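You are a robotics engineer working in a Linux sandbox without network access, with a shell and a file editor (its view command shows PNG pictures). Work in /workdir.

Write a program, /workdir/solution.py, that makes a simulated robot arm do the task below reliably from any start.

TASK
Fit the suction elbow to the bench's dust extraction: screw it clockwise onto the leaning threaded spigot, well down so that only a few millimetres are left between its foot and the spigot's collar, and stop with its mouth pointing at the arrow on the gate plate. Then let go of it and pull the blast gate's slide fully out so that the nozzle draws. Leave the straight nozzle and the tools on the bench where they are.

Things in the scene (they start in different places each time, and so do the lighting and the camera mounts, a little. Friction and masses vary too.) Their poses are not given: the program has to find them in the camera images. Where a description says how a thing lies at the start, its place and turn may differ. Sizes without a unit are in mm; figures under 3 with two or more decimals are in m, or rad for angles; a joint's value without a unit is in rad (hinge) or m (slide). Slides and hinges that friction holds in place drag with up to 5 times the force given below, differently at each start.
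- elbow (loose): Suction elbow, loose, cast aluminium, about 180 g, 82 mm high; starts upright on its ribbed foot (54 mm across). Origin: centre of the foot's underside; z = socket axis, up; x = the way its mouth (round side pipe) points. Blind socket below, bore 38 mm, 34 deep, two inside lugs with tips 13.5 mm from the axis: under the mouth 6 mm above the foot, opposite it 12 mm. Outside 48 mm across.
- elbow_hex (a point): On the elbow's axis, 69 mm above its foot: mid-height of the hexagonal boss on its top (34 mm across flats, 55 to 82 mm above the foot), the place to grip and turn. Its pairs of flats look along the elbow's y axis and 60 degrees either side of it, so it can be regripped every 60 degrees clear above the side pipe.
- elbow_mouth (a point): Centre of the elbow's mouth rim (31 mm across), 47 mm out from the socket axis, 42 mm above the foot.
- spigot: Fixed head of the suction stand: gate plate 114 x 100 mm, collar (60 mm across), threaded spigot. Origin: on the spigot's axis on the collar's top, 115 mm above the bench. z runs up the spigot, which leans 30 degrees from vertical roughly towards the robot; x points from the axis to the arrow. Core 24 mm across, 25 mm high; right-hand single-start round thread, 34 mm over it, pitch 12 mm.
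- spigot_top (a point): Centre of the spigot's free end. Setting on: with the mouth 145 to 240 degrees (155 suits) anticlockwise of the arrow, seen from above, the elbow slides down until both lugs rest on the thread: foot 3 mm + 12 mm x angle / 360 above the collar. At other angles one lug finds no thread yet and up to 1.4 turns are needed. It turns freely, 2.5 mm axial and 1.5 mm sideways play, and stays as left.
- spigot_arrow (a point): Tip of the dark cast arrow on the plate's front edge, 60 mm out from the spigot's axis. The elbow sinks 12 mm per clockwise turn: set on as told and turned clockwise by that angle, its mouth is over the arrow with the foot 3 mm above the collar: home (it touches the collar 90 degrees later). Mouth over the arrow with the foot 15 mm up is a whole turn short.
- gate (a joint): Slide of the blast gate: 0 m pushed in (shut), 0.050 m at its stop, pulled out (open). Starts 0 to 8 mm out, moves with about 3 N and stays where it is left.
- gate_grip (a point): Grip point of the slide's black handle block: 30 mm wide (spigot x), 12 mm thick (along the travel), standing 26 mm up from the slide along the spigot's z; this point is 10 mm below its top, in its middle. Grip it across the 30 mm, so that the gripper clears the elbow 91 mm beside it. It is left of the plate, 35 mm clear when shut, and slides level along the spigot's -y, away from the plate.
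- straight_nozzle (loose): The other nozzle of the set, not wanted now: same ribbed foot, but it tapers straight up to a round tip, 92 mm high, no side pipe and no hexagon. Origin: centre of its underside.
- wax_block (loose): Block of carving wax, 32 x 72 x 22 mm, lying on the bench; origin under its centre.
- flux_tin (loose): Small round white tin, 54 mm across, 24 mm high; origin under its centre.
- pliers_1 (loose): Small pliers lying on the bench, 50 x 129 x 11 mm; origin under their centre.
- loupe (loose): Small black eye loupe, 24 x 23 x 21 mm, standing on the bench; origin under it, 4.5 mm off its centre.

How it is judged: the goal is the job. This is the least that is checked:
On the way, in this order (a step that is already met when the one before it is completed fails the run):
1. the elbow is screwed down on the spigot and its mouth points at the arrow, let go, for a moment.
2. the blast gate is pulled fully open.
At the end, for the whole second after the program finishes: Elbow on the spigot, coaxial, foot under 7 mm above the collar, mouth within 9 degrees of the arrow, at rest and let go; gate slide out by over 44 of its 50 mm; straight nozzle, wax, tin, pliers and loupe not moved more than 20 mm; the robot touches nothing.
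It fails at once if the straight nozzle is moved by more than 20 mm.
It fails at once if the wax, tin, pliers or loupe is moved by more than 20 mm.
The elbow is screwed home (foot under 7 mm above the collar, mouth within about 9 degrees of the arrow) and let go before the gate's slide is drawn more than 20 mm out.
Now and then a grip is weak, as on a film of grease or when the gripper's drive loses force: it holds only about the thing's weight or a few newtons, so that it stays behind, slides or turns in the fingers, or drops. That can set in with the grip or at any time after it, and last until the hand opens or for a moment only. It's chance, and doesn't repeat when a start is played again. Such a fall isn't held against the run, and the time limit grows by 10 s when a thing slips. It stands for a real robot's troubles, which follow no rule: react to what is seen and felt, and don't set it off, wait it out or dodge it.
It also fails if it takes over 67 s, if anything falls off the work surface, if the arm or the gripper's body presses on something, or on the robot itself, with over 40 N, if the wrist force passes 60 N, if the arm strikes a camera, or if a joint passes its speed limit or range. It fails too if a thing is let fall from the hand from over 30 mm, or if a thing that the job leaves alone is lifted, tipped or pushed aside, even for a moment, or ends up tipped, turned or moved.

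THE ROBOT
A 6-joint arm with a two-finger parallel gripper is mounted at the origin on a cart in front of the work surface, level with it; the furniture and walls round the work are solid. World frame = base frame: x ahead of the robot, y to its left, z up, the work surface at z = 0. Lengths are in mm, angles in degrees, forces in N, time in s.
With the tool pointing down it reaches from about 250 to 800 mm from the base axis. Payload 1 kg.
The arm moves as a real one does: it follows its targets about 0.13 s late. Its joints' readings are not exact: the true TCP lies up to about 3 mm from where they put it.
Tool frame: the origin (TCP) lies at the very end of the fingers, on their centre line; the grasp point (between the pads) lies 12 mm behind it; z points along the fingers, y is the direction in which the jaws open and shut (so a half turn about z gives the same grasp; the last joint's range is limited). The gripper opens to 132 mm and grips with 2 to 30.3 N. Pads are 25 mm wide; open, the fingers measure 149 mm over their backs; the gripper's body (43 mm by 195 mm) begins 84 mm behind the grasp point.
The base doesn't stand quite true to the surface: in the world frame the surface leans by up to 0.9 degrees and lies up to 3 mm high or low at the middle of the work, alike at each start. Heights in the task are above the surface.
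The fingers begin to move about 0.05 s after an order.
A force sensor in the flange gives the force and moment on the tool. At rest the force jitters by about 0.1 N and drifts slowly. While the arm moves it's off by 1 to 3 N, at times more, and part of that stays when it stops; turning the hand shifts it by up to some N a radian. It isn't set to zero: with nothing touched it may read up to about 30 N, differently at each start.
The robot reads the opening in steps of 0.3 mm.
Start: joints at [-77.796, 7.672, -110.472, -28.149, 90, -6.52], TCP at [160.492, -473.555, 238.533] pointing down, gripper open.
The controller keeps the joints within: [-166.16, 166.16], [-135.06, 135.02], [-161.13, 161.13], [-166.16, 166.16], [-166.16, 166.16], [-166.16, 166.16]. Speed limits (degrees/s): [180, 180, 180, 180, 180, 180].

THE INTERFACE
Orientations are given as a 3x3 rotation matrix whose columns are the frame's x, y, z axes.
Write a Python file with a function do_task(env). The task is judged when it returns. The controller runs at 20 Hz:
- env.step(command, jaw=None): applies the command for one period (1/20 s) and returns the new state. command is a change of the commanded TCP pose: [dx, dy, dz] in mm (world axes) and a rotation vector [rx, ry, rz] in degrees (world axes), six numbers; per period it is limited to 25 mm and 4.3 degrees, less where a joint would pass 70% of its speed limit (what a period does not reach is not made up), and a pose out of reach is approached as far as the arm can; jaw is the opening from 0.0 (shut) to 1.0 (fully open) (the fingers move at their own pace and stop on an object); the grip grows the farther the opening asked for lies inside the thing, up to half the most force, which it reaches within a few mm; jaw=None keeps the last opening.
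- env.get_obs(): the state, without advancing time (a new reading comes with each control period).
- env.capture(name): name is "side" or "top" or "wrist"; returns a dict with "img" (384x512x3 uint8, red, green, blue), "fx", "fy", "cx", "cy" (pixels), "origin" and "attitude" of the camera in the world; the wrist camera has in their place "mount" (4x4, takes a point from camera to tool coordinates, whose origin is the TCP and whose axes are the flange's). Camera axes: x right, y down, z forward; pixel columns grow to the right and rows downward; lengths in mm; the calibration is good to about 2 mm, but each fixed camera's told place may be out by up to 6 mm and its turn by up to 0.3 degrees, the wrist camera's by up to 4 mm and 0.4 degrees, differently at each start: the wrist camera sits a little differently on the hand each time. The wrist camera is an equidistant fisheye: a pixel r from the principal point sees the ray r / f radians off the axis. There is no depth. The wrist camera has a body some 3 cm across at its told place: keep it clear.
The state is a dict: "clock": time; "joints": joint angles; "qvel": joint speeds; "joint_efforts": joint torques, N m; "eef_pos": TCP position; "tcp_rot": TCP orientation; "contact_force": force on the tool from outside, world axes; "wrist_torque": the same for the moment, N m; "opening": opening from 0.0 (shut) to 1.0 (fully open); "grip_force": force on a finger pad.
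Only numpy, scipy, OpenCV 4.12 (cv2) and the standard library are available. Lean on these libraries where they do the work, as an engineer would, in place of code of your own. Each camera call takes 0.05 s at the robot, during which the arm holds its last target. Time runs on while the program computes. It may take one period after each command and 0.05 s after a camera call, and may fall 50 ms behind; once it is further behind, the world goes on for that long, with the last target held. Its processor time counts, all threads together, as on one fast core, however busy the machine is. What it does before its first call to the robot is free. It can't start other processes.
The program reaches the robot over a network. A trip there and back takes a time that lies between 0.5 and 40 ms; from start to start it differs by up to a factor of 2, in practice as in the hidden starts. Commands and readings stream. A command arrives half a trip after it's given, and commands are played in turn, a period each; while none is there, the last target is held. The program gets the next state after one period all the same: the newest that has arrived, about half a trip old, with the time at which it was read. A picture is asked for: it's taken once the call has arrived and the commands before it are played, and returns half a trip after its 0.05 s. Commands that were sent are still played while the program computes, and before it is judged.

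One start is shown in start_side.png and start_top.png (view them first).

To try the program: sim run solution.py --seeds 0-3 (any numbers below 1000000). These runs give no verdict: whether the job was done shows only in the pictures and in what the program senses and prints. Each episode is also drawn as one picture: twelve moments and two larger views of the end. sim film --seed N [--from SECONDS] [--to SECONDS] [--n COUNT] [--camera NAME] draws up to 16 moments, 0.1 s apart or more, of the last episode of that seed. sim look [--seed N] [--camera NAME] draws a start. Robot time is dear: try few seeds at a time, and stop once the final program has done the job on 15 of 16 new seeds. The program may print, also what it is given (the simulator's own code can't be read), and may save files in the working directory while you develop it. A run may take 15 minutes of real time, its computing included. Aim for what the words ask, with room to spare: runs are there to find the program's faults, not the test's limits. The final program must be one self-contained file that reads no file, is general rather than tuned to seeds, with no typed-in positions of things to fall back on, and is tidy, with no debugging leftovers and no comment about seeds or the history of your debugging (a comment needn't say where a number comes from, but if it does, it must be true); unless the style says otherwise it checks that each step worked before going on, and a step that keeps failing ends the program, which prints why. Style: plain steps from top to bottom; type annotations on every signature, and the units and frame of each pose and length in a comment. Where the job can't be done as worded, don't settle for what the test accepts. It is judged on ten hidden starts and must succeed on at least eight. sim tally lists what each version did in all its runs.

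View /workdir/start_side.png

View /workdir/start_top.png

```bash
cd /workdir; ls -la; sim --help; sim run --help; sim look --help; sim film --help; nproc; python3 -c "import cv2,scipy,numpy;print(cv2.__version__,scipy.__version__,numpy.__version__)"; python3 -c "import matplotlib"
```

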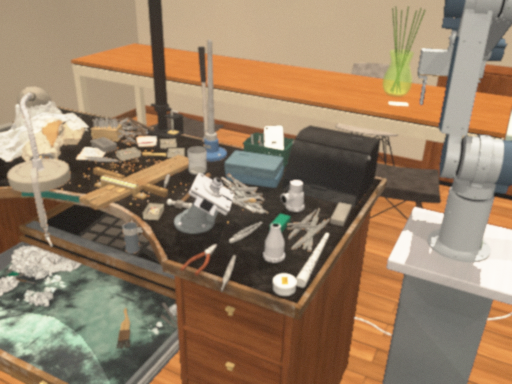

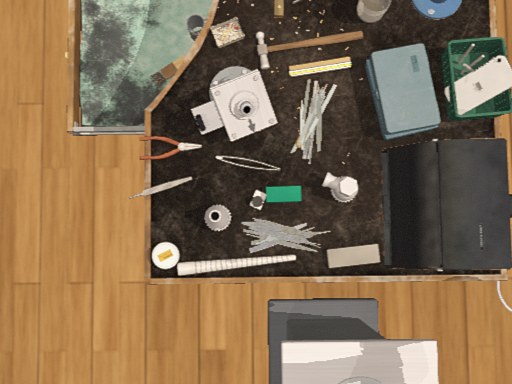

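```text
total 628
drwxr-xr-x  3 agent agent   4096 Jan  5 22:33 .
drwxr-xr-x 23 root  root    4096 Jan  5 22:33 ..
drwxr-xr-x  2 agent agent   4096 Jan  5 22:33 pics
-rw-r--r--  1 agent agent 312674 Jan  1  1970 start_side.png
-rw-r--r--  1 agent agent 312719 Jan  1  1970 start_top.png
usage: sim [-h] {run,look,film,tally} ...

positional arguments:
  {run,look,film,tally}

options:
  -h, --help            show this help message and exit
usage: sim run [-h] [--seeds SEEDS] [--film] program

positional arguments:
  program

options:
  -h, --help     show this help message and exit
  --seeds SEEDS
  --film
usage: sim look [-h] [--seed SEED] [--camera CAMERA]

options:
  -h, --help       show this help message and exit
  --seed SEED
  --camera CAMERA
usage: sim film [-h] [--seed SEED] [--from START] [--to STOP] [--n N]
                [--camera CAMERA]

options:
  -h, --help       show this help message and exit
  --seed SEED
  --from START
  --to STOP
  --n N
  --camera CAMERA
4
4.12.0 1.16.1 2.3.5
Traceback (most recent call last):
  File "<string>", line 1, in <module>
    import matplotlib
ModuleNotFoundError: No module named 'matplotlib'
```

```bash
cd /workdir; for s in 0 1 2 3 4 5; do sim look --seed $s; done; sim look --seed 0 --camera wrist; ls -la pics; sim tally
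```

```text
picture: /workdir/pics/look_1.png
picture: /workdir/pics/look_2.png
picture: /workdir/pics/look_3.png
picture: /workdir/pics/look_4.png
picture: /workdir/pics/look_5.png
picture: /workdir/pics/look_6.png
picture: /workdir/pics/look_7.png
total 2140
drwxr-xr-x 2 agent agent   4096 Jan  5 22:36 .
drwxr-xr-x 3 agent agent   4096 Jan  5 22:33 ..
-rw-r--r-- 1 agent agent 312598 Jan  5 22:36 look_1.png
-rw-r--r-- 1 agent agent 313658 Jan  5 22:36 look_2.png
-rw-r--r-- 1 agent agent 318050 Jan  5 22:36 look_3.png
-rw-r--r-- 1 agent agent 319194 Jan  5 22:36 look_4.png
-rw-r--r-- 1 agent agent 312104 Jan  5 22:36 look_5.png
-rw-r--r-- 1 agent agent 320249 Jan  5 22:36 look_6.png
-rw-r--r-- 1 agent agent 272117 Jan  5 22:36 look_7.png
no runs yet
```

```bash
cd /workdir; mkdir -p looks; for s in 0 1 2 3 4 5 6 7 8 9 10 11; do f=$(sim look --seed $s --camera top | cut -d' ' -f2); cp $f looks/top_$s.png; done
python3 -c "
import cv2,numpy as np
ims=[cv2.imread(f'looks/top_{s}.png') for s in range(12)]
cv2.imwrite('m.png',np.vstack([np.hstack([i[:300,100:] for i in ims[k:k+4]]) for k in (0,4,8)]))"
```

View /workdir/m.png

View /workdir/pics/look_7.png

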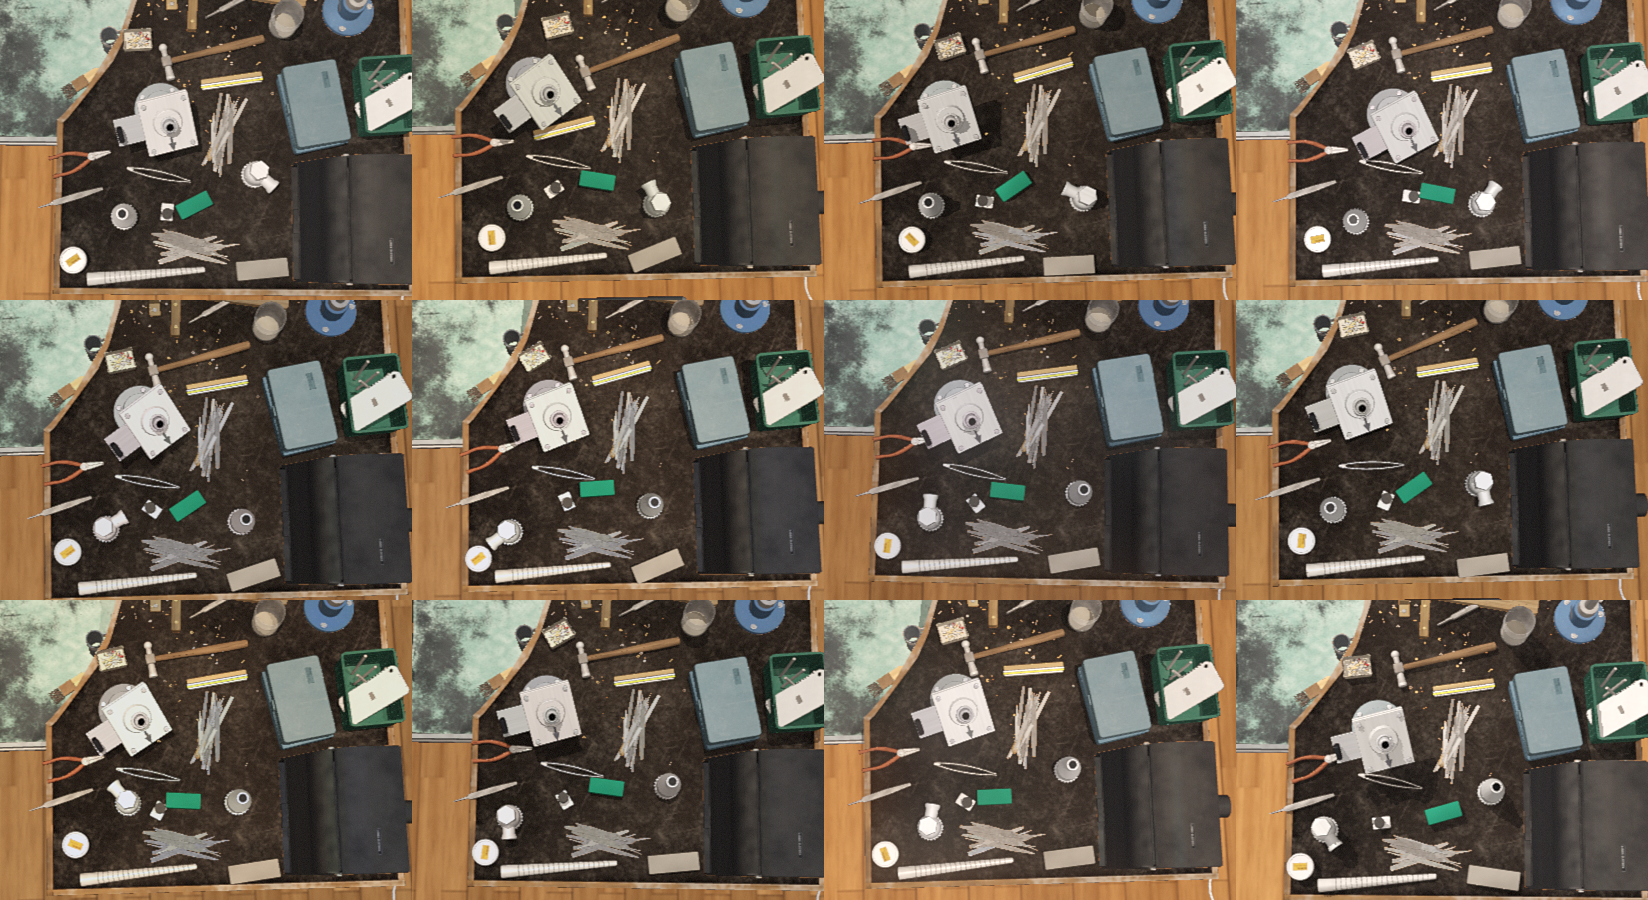

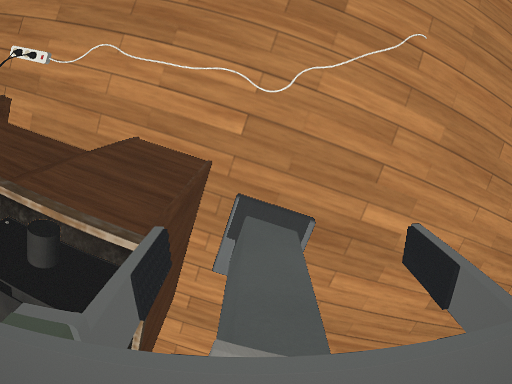

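```bash
cd /workdir; mkdir -p data; cat > p0.py <<'E'
import numpy as np, pickle
def do_task(env):
    np.set_printoptions(precision=4,suppress=True)
    o=env.get_obs(); print(o)
    d={n:env.capture(n) for n in('top','side','wrist')}
    for n in d: print(n,{k:v for k,v in d[n].items() if k!='img'})
    pickle.dump((o,d),open('/workdir/data/p0.pkl','wb'))
E
sim run p0.py --seeds 0; ls data
```

```text
seed 0: ran (1.52 s)
  peaks (forces smoothed over 0.04 s; joint_speed as a share of its limit): {'wrist_N': 0.02, 'joint_speed': 0.0}
  printed:
    {'clock': 0.0, 'joints': array([ -77.7967,    7.7054, -110.5414,  -28.1106,   90.0001,   -6.5208]), 'qvel': array([ 0.0332, -0.0164, -0.043 , -0.0539, -0.0619, -0.0166]), 'joint_efforts': array([  0.0843, -12.4223,   9.5084,  -1.937 ,   0.0032,   0.004 ]), 'eef_pos': array([ 160.3598, -472.965 ,  237.5946]), 'tcp_rot': array([[ 0.321 , -0.9471, -0.0005],
           [-0.9471, -0.321 ,  0.0023],
           [-0.0024, -0.0003, -1.    ]]), 'contact_force': array([  3.3335,   6.1797, -10.3365]), 'wrist_torque': array([ 0.2033, -0.0138,  0.0579]), 'grip_force': 0.0, 'opening': 1.0009863429438544}
    top {'fx': 671.5572425854828, 'fy': 671.5572425854828, 'cx': 258.99224395270886, 'cy': 182.48105080459726, 'origin': array([ 348.7499,  236.4193, 1410.1161]), 'attitude': array([[ 0.0027, -0.9937,  0.1119],
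           [-1.    , -0.0037, -0.0091],
           [ 0.0094, -0.1119, -0.9937]])}
    side {'fx': 509.11274781154833, 'fy': 509.11274781154833, 'cx': 256.006924026237, 'cy': 198.8996869839292, 'origin': array([ -26.3289, 1271.8583,  708.1545]), 'attitude': array([[-0.9077, -0.1843,  0.377 ],
           [-0.4196,  0.4156, -0.807 ],
           [-0.0079, -0.8907, -0.4546]])}
    wrist {'fx': 318.1092188122568, 'fy': 318.1092188122568, 'cx': 257.33659930757545, 'cy': 190.7428075355204, 'mount': array([[   0.0009,   -0.966 ,   -0.2584,   70.7261],
           [   1.    ,    0.0009,    0.    ,  -17.0015],
           [   0.0002,   -0.2584,    0.966 , -154.7016],
           [   0.    ,    0.    ,    0.    ,    1.    ]])}
1 run
p0.pkl
```

```bash
cd /workdir; cat > t.py <<'E'
import pickle,cv2,numpy as np
o,d=pickle.load(open('data/p0.pkl','rb'))
c=d['top']
def bp(u,v,z):
    r=c['attitude']@np.array([(u-c['cx'])/c['fx'],(v-c['cy'])/c['fy'],1]);return c['origin']+r*(z-c['origin'][2])/r[2]
print(bp(270,127,136.6),bp(359,172,82),bp(222,213,92))
im=c['img'][60:260,190:400,::-1]
s=d['side']['img'][130:330,150:360,::-1]
cv2.imwrite('m.png',cv2.resize(np.hstack([im,s]),None,fx=4,fy=4,interpolation=cv2.INTER_CUBIC))
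E
python3 t.py
```

View /workdir/m.png

```text
[599.81837188 203.88740245 136.6       ] [520.12409351  24.68682466  82.        ] [436.59993125 296.90379946  92.        ]
```

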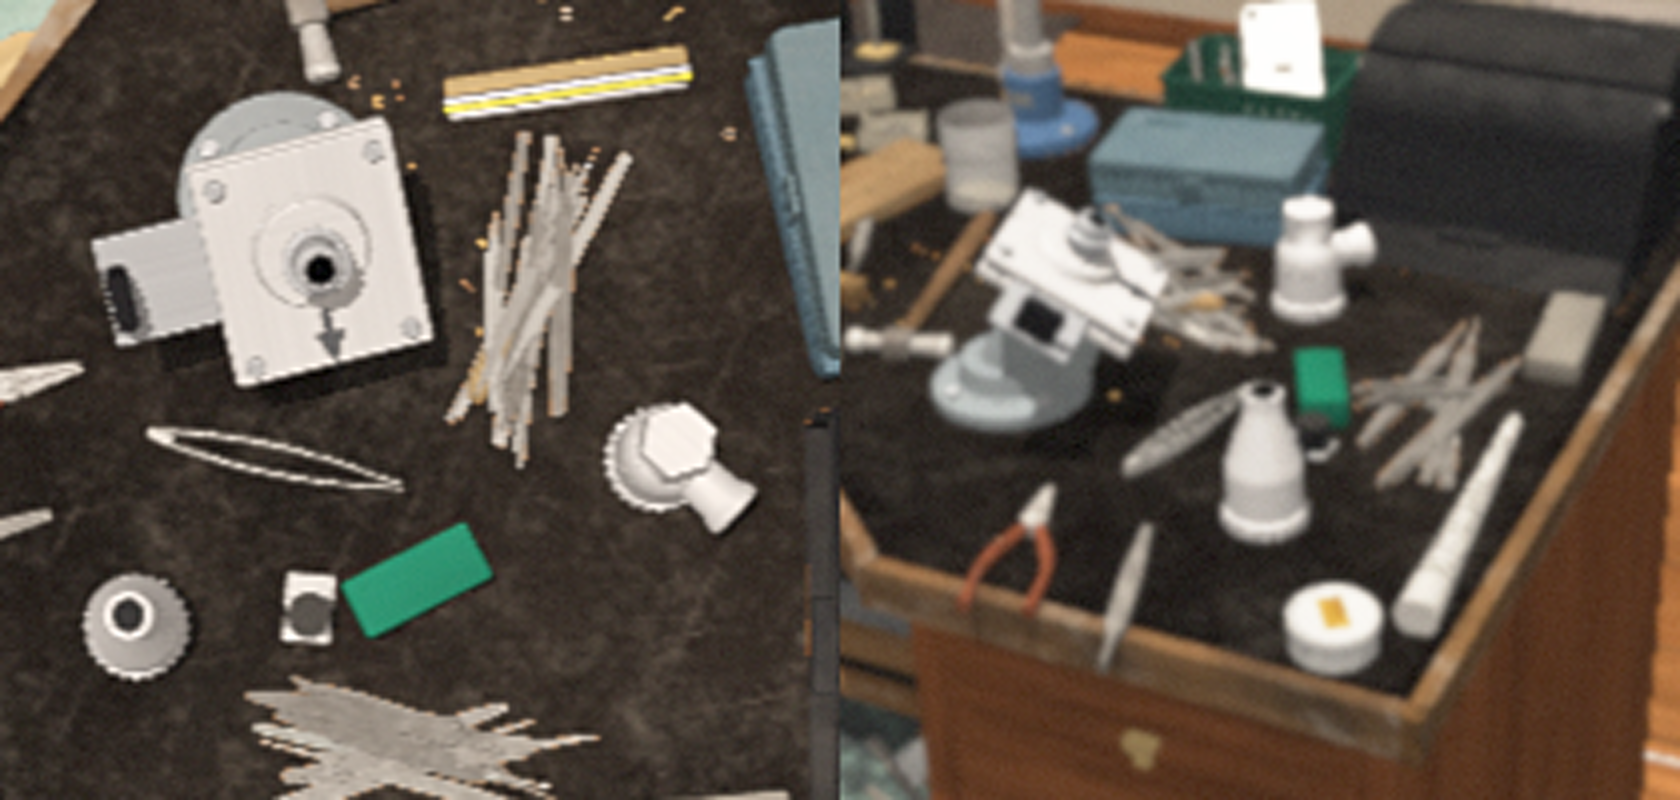

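```bash
cd /workdir; cat > p1.py <<'E'
import numpy as np, pickle
from scipy.spatial.transform import Rotation as Ro
def rz(a): return Ro.from_euler('z',a,degrees=True).as_matrix()
def ry(a): return Ro.from_euler('y',a,degrees=True).as_matrix()
FL=np.diag([1.,-1,-1])
def do_task(env):
    o=env.get_obs(); st={'p':o['eef_pos'].copy(),'R':o['tcp_rot'].copy()}; log=[];shots=[]
    def step(c,j=None):
        o=env.step(c,j); o=dict(o); o['cp']=st['p'].copy(); o['cR']=st['R'].copy(); log.append(o); return o
    def move(p,R,v=300,w=65,j=None):
        d=p-st['p']; r=Ro.from_matrix(R@st['R'].T).as_rotvec(degrees=True)
        n=int(max(np.linalg.norm(d)/v,np.linalg.norm(r)/w)*1.5*20)+5
        t=np.linspace(0,1,n+1); s=3*t*t-2*t**3
        for ds in np.diff(s):
            st['p']=st['p']+d*ds; st['R']=Ro.from_rotvec(r*ds,degrees=True).as_matrix()@st['R']
            step(np.r_[d*ds,r*ds],j)
    def wait(n,j=None):
        for _ in range(n): step(np.zeros(6),j)
    def shot(tag):
        wait(8); c=env.capture('wrist'); o=env.get_obs(); shots.append((tag,c,o))
        print(tag,round(o['clock'],2),o['joints'].round(1),(o['eef_pos']-st['p']).round(2),Ro.from_matrix(o['tcp_rot']@st['R'].T).as_rotvec(degrees=True).round(2),o['contact_force'].round(1),o['opening'],o['grip_force'])
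    shot('start')
    move(np.array([380,-250,320.]),rz(-35)@FL)
    E=np.array([520,25,0.])
    move(E+[0,0,300],FL)
    move(E+[0,0,170],FL,j=.6); shot('e0')
    move(E+[0,0,130],rz(50)@FL); shot('e1')
    move(E+[0,0,100],rz(50)@FL); shot('e2')
    move(E+[0,0,250],rz(50)@FL)
    S=rz(180+13)@ry(30); P=np.array([599.8,203.9,136.6])-25*S[:,2]
    for k,(a,h,dx,dy) in enumerate([(270,100,0,0),(180,100,0,0),(90,100,0,0),(90,60,0,0),(180,60,0,0),(270,60,0,0),(270,70,0,-90)]):
        move(P+S@[dx,dy,h],S@rz(a)@FL); shot('s%d'%k)
    wait(15,34/132); shot('j')
    wait(15,0); shot('j0')
    pickle.dump((log,shots),open('/workdir/data/p1.pkl','wb'))
E
sim run p1.py --seeds 0; python3 -c "
import pickle,cv2,numpy as np
l,s=pickle.load(open('data/p1.pkl','rb'))
ims=[x[1]['img'][:,:,::-1] for x in s[1:]]
cv2.imwrite('m.png',np.vstack([np.hstack(ims[k:k+4]) for k in (0,4,8)]))"
```

View /workdir/m.png

```text
seed 0: ran (28.17 s)
  peaks (forces smoothed over 0.04 s; joint_speed as a share of its limit): {'wrist_N': 1.03, 'joint_speed': 0.32}
  printed:
    start 0.47 [ -77.8    7.7 -110.5  -28.1   90.    -6.5] [ 0.    0.01 -0.01] [ 0.  0. -0.] [  3.4   6.  -10.6] 1.0009863429438544 0.0
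    e0 5.4 [  -3.6   16.9 -112.7  -39.8   90.    -3.6] [ 0.61 -0.87  1.72] [-0.01 -0.24 -0.03] [ -2.3   4.1 -10.6] 0.6005918057663125 0.0
    e1 7.28 [  -3.6   21.7 -115.1  -46.9   90.1  -53.6] [ 0.2  -0.15  1.09] [ 0.08 -0.12  0.06] [ -2.3  -0.1 -10.2] 0.6005918057663125 0.0
    e2 8.16 [  -3.6   25.8 -116.4  -52.2   90.1  -53.6] [-0.12 -0.08  0.44] [ 0.1  -0.04  0.06] [ -2.2  -0.3 -10.3] 0.6005918057663125 0.0
    s0 11.18 [  13.7   25.3 -118.6  -83.9   89.8  -89.4] [ 0.39 -0.95  1.64] [ 0.13 -0.05  0.03] [  1.3  -3.4 -12. ] 0.6005918057663125 0.0
    s1 13.97 [  13.8   25.4 -118.6  -84.1   89.6    0.7] [ 0.12 -0.53  0.94] [ 0.03 -0.14  0.  ] [ -1.7   2.7 -12.4] 0.6005918057663125 0.0
    s2 16.74 [  13.8   25.4 -118.6  -83.9   89.5   90.7] [-0.44 -0.72 -0.25] [-0.15  0.11 -0.07] [ 3.8  6.1 -9.2] 0.6005918057663125 0.0
    s3 17.68 [  13.8   32.4 -115.5  -87.8   89.5   90.7] [-0.06 -0.33  1.11] [-0.12 -0.01 -0.07] [ 3.1  5.7 -9.7] 0.6005918057663125 0.0
    s4 20.45 [  13.8   32.5 -115.5  -88.2   89.6    0.6] [0.33 0.35 1.5 ] [ 0.03 -0.22  0.07] [ -1.6   3.  -12.5] 0.6005918057663125 0.0
    s5 23.23 [  13.7   32.5 -115.5  -88.    89.8  -89.4] [ 0.31 -0.54  0.63] [0.12 0.01 0.07] [  1.2  -2.9 -11.4] 0.6005918057663125 0.0
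    s6 24.41 [  23.7   32.3 -112.8  -84.6   84.8  -80.7] [ 0.11 -1.11  0.27] [0.09 0.08 0.03] [  1.5  -3.4 -11.4] 0.6005918057663125 0.0
    j 25.63 [  23.7   32.3 -112.7  -84.6   84.8  -80.7] [ 0.09 -0.51  0.97] [0.12 0.01 0.08] [  1.4  -3.4 -11.6] 0.2584825493171472 0.0
    j0 26.87 [  23.7   32.3 -112.7  -84.6   84.8  -80.7] [ 0.09 -0.51  0.96] [0.12 0.01 0.08] [  1.2  -3.5 -11.8] 0.002534142640364188 0.0
seed 0 drawn, picture: /workdir/pics/film_2_0.png
1 run
```

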